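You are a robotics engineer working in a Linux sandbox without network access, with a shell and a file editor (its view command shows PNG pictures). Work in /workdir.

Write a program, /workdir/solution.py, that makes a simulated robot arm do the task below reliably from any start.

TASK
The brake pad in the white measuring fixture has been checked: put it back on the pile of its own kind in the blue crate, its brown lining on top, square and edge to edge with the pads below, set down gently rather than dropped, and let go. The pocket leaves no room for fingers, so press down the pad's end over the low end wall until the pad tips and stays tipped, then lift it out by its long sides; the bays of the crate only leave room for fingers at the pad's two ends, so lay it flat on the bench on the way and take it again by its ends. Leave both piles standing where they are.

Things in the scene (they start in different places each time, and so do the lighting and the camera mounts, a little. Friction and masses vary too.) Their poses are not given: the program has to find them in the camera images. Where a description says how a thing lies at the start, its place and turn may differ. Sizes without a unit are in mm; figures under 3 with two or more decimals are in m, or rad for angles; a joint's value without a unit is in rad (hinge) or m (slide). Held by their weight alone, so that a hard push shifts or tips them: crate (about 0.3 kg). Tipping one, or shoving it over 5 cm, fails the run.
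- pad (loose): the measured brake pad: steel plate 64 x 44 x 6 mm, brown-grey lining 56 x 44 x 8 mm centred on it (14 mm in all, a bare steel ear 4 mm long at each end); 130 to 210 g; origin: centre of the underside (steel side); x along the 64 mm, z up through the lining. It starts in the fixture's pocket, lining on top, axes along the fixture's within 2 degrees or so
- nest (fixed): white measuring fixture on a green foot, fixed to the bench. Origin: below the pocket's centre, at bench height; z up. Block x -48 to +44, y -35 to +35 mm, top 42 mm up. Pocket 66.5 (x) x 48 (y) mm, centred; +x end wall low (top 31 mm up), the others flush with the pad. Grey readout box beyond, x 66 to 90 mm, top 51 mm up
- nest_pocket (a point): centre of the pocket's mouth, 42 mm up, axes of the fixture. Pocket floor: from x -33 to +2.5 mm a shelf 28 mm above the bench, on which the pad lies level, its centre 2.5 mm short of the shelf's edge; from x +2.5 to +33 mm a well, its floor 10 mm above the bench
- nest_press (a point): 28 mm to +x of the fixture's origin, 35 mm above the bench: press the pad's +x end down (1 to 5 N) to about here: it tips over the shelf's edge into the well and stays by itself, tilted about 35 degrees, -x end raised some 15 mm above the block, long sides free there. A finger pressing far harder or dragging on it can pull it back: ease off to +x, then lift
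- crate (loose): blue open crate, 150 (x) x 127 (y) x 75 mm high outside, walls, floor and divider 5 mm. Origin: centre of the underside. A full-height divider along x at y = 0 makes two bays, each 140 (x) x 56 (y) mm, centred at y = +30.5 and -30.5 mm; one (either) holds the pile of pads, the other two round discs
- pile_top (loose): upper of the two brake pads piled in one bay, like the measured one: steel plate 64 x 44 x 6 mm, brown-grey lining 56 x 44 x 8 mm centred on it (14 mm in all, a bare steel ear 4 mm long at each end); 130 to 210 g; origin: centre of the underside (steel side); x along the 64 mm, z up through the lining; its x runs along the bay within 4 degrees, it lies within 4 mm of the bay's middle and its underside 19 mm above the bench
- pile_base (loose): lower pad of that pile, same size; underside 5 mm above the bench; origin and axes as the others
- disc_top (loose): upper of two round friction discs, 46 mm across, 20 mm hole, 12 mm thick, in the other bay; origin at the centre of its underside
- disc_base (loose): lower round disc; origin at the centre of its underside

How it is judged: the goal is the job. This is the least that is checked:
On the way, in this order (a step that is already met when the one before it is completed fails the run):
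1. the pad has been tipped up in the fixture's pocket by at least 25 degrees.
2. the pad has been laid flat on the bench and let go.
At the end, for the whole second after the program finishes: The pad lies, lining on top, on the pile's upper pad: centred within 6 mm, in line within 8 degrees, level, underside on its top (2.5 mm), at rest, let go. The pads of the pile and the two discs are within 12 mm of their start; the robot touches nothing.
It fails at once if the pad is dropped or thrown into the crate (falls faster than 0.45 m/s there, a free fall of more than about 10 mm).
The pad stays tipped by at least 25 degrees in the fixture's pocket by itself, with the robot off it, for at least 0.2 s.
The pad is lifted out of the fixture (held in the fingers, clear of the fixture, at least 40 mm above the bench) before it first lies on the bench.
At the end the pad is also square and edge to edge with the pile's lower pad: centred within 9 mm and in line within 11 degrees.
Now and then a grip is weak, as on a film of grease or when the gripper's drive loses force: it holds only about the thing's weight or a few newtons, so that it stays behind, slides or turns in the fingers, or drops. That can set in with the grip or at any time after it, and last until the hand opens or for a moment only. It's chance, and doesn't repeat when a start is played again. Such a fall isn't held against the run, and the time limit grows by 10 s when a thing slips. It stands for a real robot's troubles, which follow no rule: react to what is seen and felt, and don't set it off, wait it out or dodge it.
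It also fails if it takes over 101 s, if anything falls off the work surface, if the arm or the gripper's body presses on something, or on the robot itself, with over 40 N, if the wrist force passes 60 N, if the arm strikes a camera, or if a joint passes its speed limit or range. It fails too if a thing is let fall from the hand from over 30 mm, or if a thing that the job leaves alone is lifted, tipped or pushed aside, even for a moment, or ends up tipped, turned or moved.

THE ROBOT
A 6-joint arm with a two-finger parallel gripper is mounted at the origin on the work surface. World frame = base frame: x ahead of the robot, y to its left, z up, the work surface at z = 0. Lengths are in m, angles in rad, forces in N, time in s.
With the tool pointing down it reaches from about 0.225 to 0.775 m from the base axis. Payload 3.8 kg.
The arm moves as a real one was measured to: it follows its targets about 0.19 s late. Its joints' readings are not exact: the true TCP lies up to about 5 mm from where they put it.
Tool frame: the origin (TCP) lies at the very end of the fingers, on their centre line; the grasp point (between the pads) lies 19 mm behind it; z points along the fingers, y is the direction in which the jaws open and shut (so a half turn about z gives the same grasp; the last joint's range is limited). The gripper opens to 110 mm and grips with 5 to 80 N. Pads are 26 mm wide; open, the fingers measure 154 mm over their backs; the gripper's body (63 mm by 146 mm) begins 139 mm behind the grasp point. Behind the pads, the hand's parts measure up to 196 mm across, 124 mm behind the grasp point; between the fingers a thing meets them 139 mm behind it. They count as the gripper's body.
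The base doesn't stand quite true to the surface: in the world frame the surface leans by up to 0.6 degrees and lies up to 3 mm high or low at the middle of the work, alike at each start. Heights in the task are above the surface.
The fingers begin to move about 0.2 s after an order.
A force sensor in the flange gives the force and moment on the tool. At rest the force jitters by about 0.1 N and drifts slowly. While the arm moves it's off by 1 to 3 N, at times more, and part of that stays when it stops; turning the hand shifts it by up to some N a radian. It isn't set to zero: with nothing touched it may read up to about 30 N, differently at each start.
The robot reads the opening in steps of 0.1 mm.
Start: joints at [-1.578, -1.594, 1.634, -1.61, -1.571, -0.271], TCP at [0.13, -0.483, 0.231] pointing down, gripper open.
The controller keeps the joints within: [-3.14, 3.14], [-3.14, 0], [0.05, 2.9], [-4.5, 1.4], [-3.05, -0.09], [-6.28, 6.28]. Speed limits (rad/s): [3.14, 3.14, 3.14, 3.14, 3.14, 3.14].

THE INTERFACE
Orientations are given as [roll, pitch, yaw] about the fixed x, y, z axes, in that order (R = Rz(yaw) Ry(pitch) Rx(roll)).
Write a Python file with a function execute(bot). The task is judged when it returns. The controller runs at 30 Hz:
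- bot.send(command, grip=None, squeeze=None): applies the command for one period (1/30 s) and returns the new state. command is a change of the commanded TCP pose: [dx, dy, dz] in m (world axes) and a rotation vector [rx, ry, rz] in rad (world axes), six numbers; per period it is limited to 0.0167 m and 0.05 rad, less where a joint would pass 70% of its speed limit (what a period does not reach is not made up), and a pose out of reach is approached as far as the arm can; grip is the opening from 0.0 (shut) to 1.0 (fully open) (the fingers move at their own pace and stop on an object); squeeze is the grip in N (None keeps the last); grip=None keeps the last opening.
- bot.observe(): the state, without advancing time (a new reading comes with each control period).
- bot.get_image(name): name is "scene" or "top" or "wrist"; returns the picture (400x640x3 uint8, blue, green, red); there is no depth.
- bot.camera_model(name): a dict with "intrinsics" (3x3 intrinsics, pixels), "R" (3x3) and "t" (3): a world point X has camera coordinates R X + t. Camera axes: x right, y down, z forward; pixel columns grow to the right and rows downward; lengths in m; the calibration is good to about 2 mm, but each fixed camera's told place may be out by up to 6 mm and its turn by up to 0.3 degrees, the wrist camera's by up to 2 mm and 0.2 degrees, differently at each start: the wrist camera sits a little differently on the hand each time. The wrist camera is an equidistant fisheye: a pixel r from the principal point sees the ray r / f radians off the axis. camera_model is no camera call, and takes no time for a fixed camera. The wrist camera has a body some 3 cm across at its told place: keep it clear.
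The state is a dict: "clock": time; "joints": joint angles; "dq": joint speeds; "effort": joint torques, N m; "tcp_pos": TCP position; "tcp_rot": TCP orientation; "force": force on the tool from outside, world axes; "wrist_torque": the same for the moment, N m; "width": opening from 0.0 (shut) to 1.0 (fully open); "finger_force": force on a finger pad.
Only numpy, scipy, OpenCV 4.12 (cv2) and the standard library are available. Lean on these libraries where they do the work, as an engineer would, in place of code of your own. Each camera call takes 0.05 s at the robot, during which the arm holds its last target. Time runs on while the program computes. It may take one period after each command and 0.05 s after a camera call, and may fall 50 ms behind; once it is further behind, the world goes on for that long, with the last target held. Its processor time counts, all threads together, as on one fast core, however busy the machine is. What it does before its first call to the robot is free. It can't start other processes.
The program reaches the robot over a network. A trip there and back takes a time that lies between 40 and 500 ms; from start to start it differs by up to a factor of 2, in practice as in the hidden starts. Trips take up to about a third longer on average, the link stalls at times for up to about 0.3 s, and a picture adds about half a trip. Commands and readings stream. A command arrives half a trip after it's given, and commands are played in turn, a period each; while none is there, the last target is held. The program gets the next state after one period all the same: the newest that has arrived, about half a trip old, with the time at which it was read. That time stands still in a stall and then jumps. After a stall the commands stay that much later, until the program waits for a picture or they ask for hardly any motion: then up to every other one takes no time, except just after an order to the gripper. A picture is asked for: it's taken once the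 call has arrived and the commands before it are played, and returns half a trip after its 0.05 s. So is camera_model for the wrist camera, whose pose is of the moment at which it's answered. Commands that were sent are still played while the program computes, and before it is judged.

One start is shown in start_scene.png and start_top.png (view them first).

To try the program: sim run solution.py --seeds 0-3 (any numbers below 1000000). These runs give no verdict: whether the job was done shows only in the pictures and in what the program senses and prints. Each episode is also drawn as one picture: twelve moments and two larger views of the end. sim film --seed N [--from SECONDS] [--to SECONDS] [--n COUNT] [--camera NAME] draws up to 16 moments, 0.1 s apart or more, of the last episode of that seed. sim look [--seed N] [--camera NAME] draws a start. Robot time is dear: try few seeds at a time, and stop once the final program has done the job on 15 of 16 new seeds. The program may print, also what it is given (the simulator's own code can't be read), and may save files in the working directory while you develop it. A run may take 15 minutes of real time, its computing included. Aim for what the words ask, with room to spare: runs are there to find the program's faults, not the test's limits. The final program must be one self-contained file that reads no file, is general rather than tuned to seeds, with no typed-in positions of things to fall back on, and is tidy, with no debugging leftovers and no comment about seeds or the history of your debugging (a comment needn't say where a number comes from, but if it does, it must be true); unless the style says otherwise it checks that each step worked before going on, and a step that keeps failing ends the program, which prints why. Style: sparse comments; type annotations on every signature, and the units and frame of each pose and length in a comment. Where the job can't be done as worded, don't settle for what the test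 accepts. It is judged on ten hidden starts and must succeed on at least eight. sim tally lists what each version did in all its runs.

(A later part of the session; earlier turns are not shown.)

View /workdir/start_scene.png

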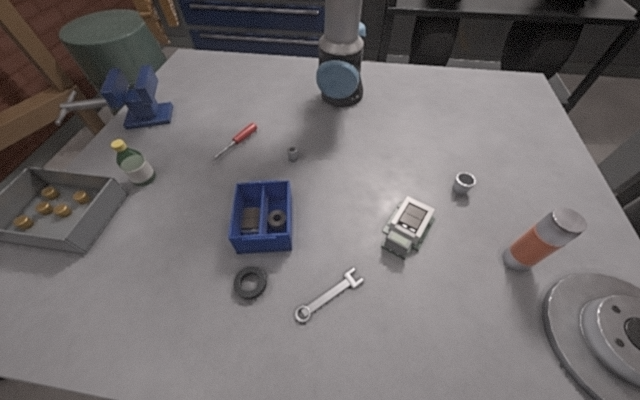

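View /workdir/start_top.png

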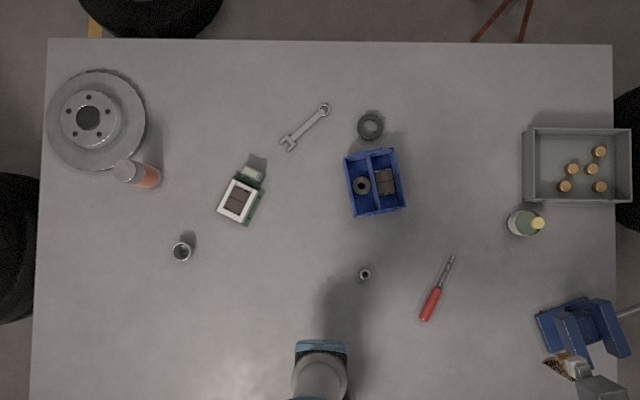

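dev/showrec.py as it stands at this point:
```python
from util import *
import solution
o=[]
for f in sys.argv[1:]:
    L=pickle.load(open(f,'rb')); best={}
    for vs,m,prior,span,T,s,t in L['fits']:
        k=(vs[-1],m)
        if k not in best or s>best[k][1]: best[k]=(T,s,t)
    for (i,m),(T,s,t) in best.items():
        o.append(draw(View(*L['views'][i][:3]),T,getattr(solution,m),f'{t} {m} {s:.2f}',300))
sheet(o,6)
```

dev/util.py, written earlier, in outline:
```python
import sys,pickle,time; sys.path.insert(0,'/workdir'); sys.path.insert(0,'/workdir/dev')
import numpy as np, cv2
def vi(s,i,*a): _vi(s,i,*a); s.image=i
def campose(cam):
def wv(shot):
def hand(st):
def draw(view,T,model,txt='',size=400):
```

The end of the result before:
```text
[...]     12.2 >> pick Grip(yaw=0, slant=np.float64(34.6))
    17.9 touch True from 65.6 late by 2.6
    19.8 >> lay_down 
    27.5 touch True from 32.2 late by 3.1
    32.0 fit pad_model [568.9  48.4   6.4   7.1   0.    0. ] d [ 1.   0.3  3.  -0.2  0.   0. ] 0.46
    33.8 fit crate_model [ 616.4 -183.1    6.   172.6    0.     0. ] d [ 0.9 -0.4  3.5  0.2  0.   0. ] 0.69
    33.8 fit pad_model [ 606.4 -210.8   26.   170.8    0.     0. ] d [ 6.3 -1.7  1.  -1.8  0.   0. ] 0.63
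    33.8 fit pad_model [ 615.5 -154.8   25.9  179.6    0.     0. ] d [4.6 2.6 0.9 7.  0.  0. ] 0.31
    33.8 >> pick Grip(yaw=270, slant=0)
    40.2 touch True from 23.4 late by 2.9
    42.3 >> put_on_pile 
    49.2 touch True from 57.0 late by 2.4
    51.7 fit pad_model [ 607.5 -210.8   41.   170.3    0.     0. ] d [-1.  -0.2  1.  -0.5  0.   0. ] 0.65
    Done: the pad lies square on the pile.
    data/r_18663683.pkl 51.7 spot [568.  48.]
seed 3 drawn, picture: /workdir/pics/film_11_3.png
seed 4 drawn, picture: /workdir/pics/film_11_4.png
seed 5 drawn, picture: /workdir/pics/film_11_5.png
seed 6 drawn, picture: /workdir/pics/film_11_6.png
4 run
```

```bash
cd /workdir; python3 dev/showrec.py data/r_18658674.pkl data/r_18660221.pkl data/r_18662960.pkl data/r_18663683.pkl; python3 - <<'E'
import sys; sys.path.insert(0,'dev')
from util import *
o=[]
for f in ('18658674','18660221','18662960','18663683'):
    L=pickle.load(open(f'data/r_{f}.pkl','rb')); pile=L['job']['pile']
    for i in (-2,-1):
        v=View(*L['views'][i][:3]); o.append(draw(v,raised(pile,14*(i+2)),pad_model,f,450))
    o.append(draw(View(*L['views'][-3][:3]),[x for x in L['fits'] if x[0]==[len(L['views'])-3]][0][4],pad_model,f,450))
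sheet(o,3,'m2.png')
E
```

View /workdir/m2.png

View /workdir/pics/film_11_3.png

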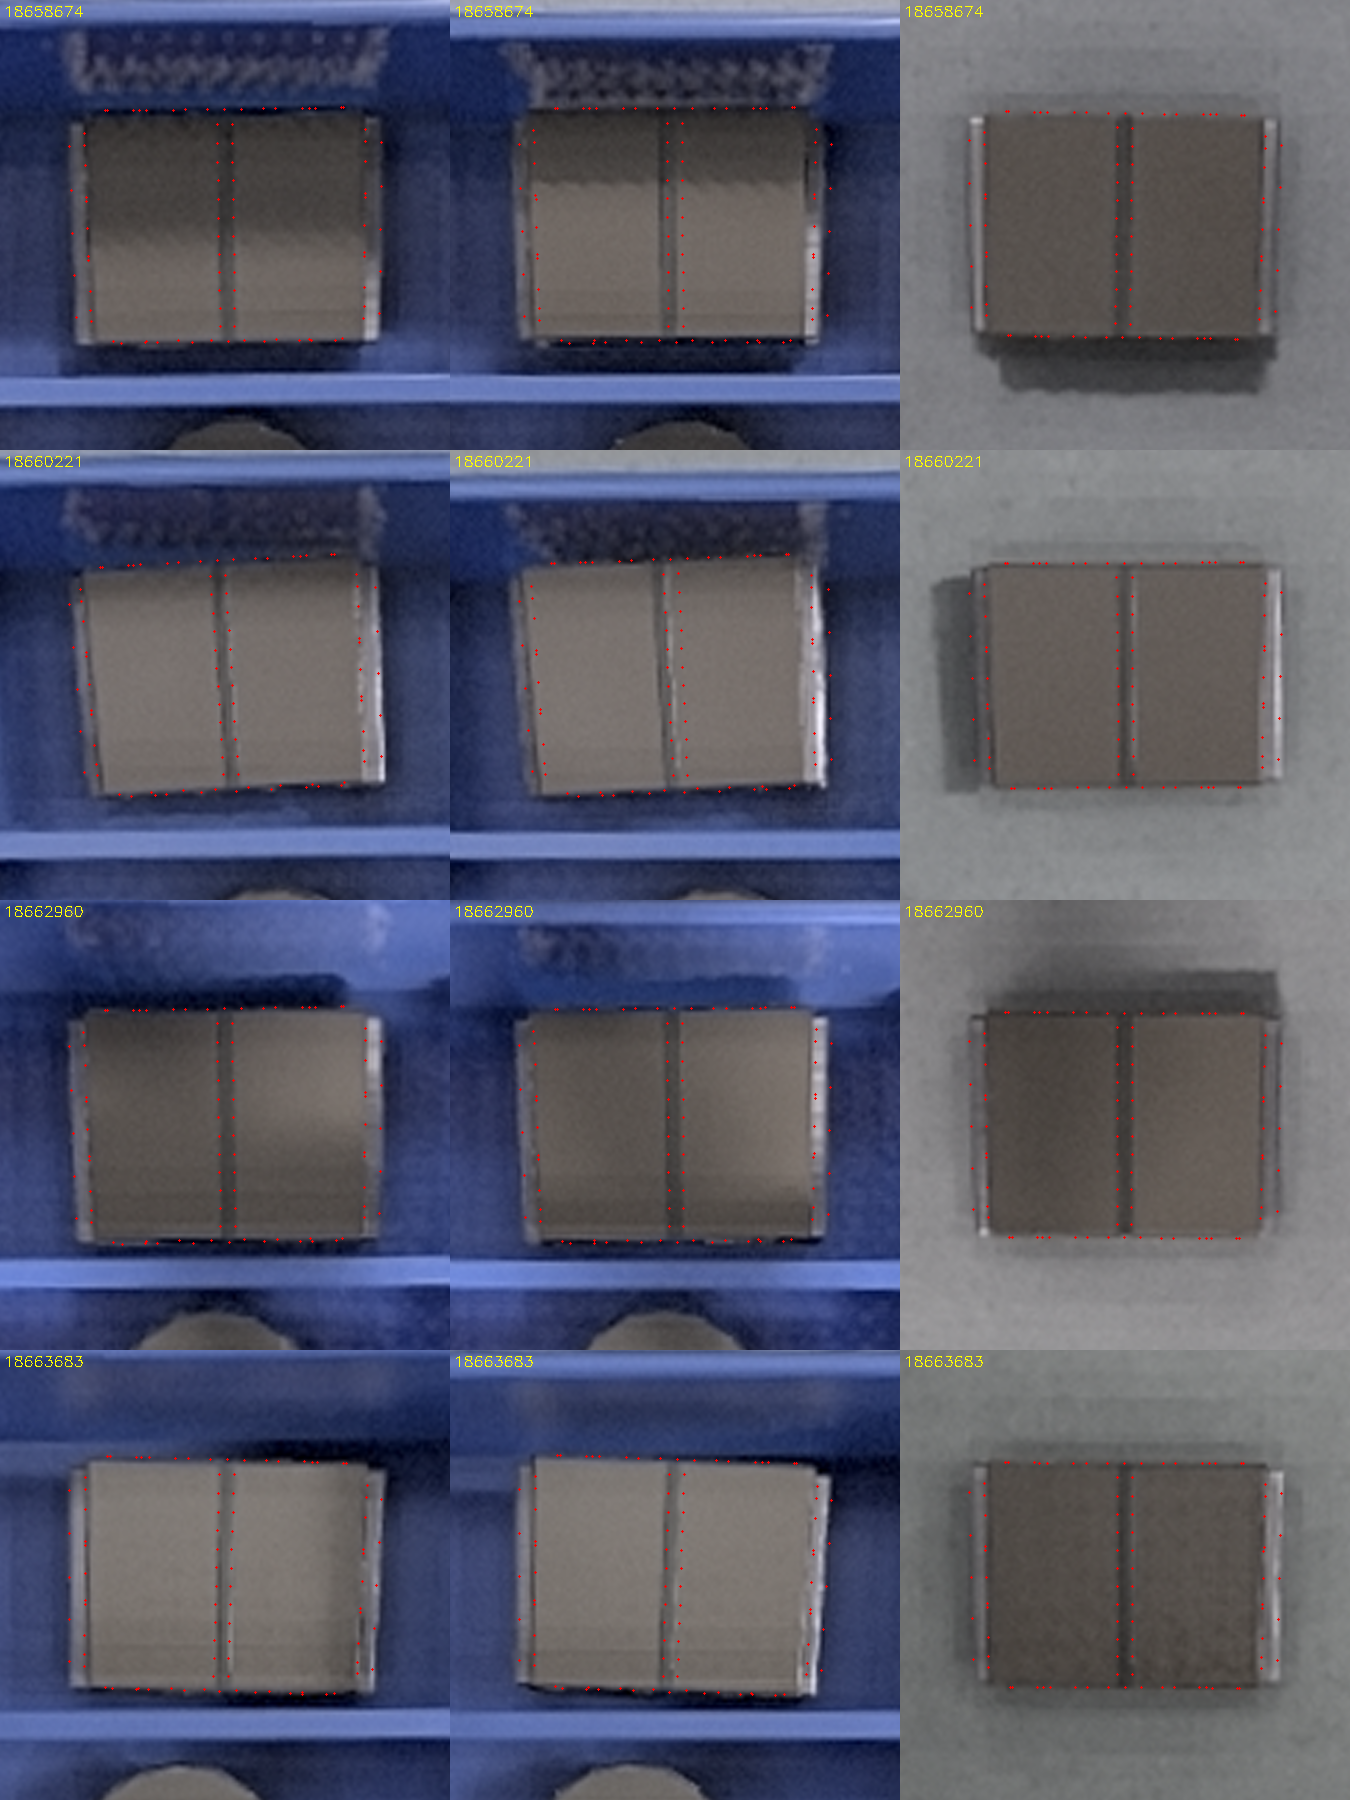

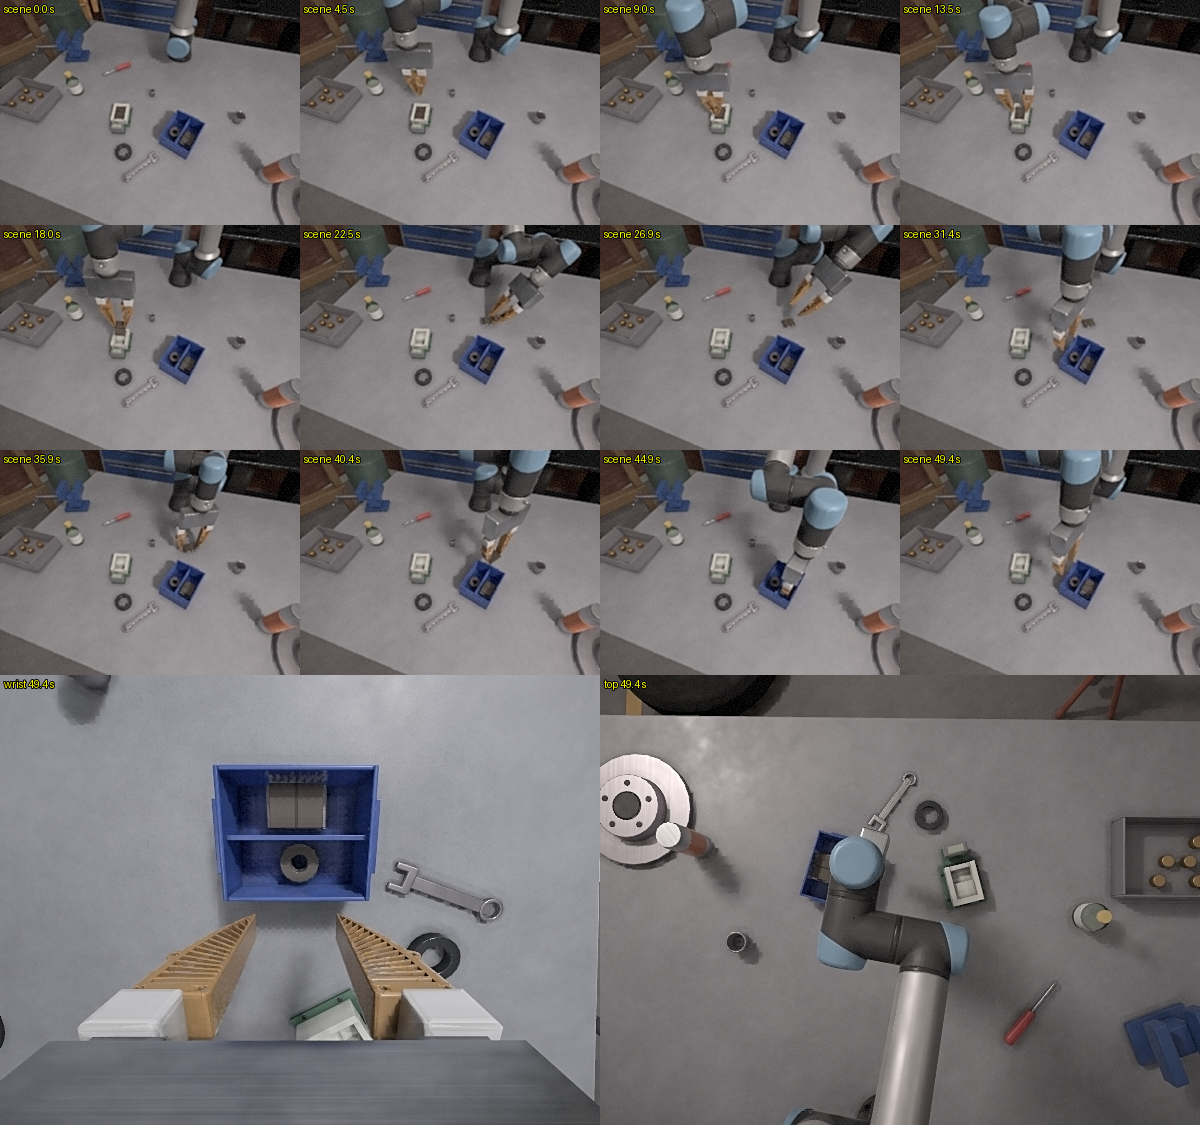

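```bash
cd /workdir; cat > dev/t6.py <<'E'
from util import *
np.set_printoptions(precision=2)
for f,tags in(('data/e_415_122.pkl',('crate','crate2','crate3')),('data/d_459_-330.pkl',('crate','bay'))):
    D=pickle.load(open(f,'rb')); c=D['crate']; C=at(c[0]*1e3,c[1]*1e3,3,np.degrees(c[2])); C0=None
    for s in D['shots']:
        if s['tag'] in tags:
            v=wv(s); C,sc=fit([v],crate_model,C,(18,18,5,6,0,0),(4,2,1)); C0=C if C0 is None else C0
            P,ps=fit([v],pad_model,C0@at(0,-30.5,19),(15,7,1,7,0,0),scan=5000)
            print(coords(inv(C0)@hand(s['st']))[:4],coords(inv(C0)@C)[:4],round(sc,2),coords(inv(C0)@P)[:4],round(ps,2))
for f in ('18660221',):
    L=pickle.load(open(f'data/r_{f}.pkl','rb')); pile=L['job']['pile']
    for st,T,h in L['states'][-120:-50:2]: print(round(st['clock'],2),coords(inv(pile)@hand(st))[:4],round(st['width']*110,1),round(st['finger_force'],1),st['force'])
E
OMP_NUM_THREADS=1 python3 dev/t6.py
```

```text
[  4.12 -74.88  99.47  89.51] [ 0.  0.  0. -0.] 0.68 [  3.69 -31.81  20.     1.63] 0.63
[  4.51 -29.92  99.49  89.51] [-0.04 -0.63  1.36 -0.57] 0.38 [  3.64 -33.71  19.6   -0.81] 0.33
[ 5.02 30.06 99.51 89.51] [ 2.02 -1.14  1.56  0.86] 0.47 [  4.42 -33.71  19.97   2.89] 0.38
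[ -0.54  12.2  116.28  89.99] [ 0.  0.  0. -0.] 0.57 [ -2.03 -34.77  18.03  -0.01] 0.52
[-0.53 42.69 91.28 89.99] [0.71 0.37 0.75 0.29] 0.55 [ -1.81 -35.64  18.28  -0.01] 0.55
[ -0.54 -18.29  91.28  89.99] [ 0.21 -0.08 -0.58  0.39] 0.56 [ -2.32 -34.8   18.38  -0.01] 0.59
44.87 [ 0.13 -0.05 18.87 90.  ] 60.6 40.0 [-5.79  0.84 -2.81]
44.92 [ 0.15 -0.05 18.52 90.  ] 60.6 40.0 [-5.99  1.57 -2.61]
45.01 [ 0.14 -0.06 18.08 90.  ] 60.6 40.0 [-6.    1.37 -3.08]
45.07 [ 0.14 -0.05 17.79 90.  ] 60.6 40.0 [-5.65  1.33 -3.17]
45.13 [ 0.13 -0.06 17.5  90.  ] 60.6 40.0 [-5.31  1.05 -3.33]
45.21 [ 0.14 -0.06 17.21 90.  ] 60.6 40.0 [-5.91  0.97 -2.93]
45.25 [ 0.14 -0.04 17.06 90.  ] 60.6 40.0 [-6.2   0.57 -3.27]
45.34 [ 0.13 -0.05 16.76 90.  ] 60.6 40.0 [-5.62  0.42 -3.01]
45.41 [ 0.13 -0.04 16.53 90.  ] 60.6 40.0 [-5.64  0.66 -2.8 ]
45.48 [ 0.14 -0.06 16.33 90.  ] 60.6 40.0 [-5.56  0.87 -2.61]
45.54 [ 0.13 -0.05 16.14 90.  ] 60.6 40.0 [-5.61  0.77 -2.55]
45.6 [ 0.14 -0.06 15.95 90.  ] 60.6 40.0 [-5.56  1.09 -2.64]
45.67 [ 0.14 -0.04 15.75 90.  ] 60.6 40.0 [-5.55  0.92 -2.42]
45.74 [ 0.13 -0.07 15.52 90.  ] 60.6 40.0 [-5.26  0.88 -2.55]
45.81 [ 0.13 -0.04 15.34 90.  ] 60.6 40.0 [-5.67  0.8  -2.27]
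45.88 [ 0.13 -0.06 15.14 90.  ] 60.6 40.0 [-5.61  0.66 -2.4 ]
45.94 [ 0.14 -0.05 14.94 90.  ] 60.6 40.0 [-5.89  0.92 -2.21]
46.0 [ 0.13 -0.05 14.76 90.  ] 60.6 40.0 [-5.89  0.91 -2.76]
46.08 [ 0.13 -0.06 14.54 90.  ] 60.6 40.0 [-6.19  1.03 -2.79]
46.14 [ 0.13 -0.05 14.33 90.  ] 60.6 40.0 [-5.97  0.71 -3.2 ]
46.2 [ 0.11 -0.04 14.25 90.  ] 60.6 40.0 [-7.47  1.68 -0.36]
46.27 [ 0.12 -0.05 14.19 90.  ] 60.6 40.0 [-8.16  2.03  1.53]
46.34 [ 0.1  -0.04 14.15 90.  ] 60.6 40.0 [-9.25  2.44  3.79]
46.39 [ 0.08 -0.04 14.12 90.  ] 60.6 40.0 [-9.65  2.93  5.28]
46.47 [ 0.08 -0.03 14.07 90.  ] 60.6 40.0 [-10.57   3.59   7.29]
46.53 [ 0.07 -0.03 14.06 90.  ] 60.6 40.0 [-11.19   3.9    8.25]
46.61 [ 0.14 -0.06 14.18 90.  ] 60.6 40.0 [-8.63  2.29  1.7 ]
46.67 [ 0.09 -0.04 14.27 90.  ] 60.6 40.0 [-6.44  1.35 -1.83]
46.73 [ 0.09 -0.05 14.31 90.  ] 60.6 40.0 [-5.9   1.1  -3.07]
46.81 [ 0.12 -0.05 14.36 90.  ] 60.6 40.0 [-5.73  1.28 -2.99]
46.88 [ 0.13 -0.05 14.41 90.  ] 60.6 40.0 [-5.65  1.09 -2.99]
46.94 [ 0.13 -0.06 14.45 90.  ] 60.6 40.0 [-5.83  1.02 -2.83]
47.01 [ 0.13 -0.06 14.46 90.  ] 63.6 0.6 [-5.73  1.01 -2.24]
47.08 [ 0.02 -0.01 14.62 90.  ] 73.6 0.1 [-5.92  0.83 -1.28]
47.13 [ 0.33 -0.02 14.52 90.  ] 76.0 1.9 [-9.29  1.45 -0.52]
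```

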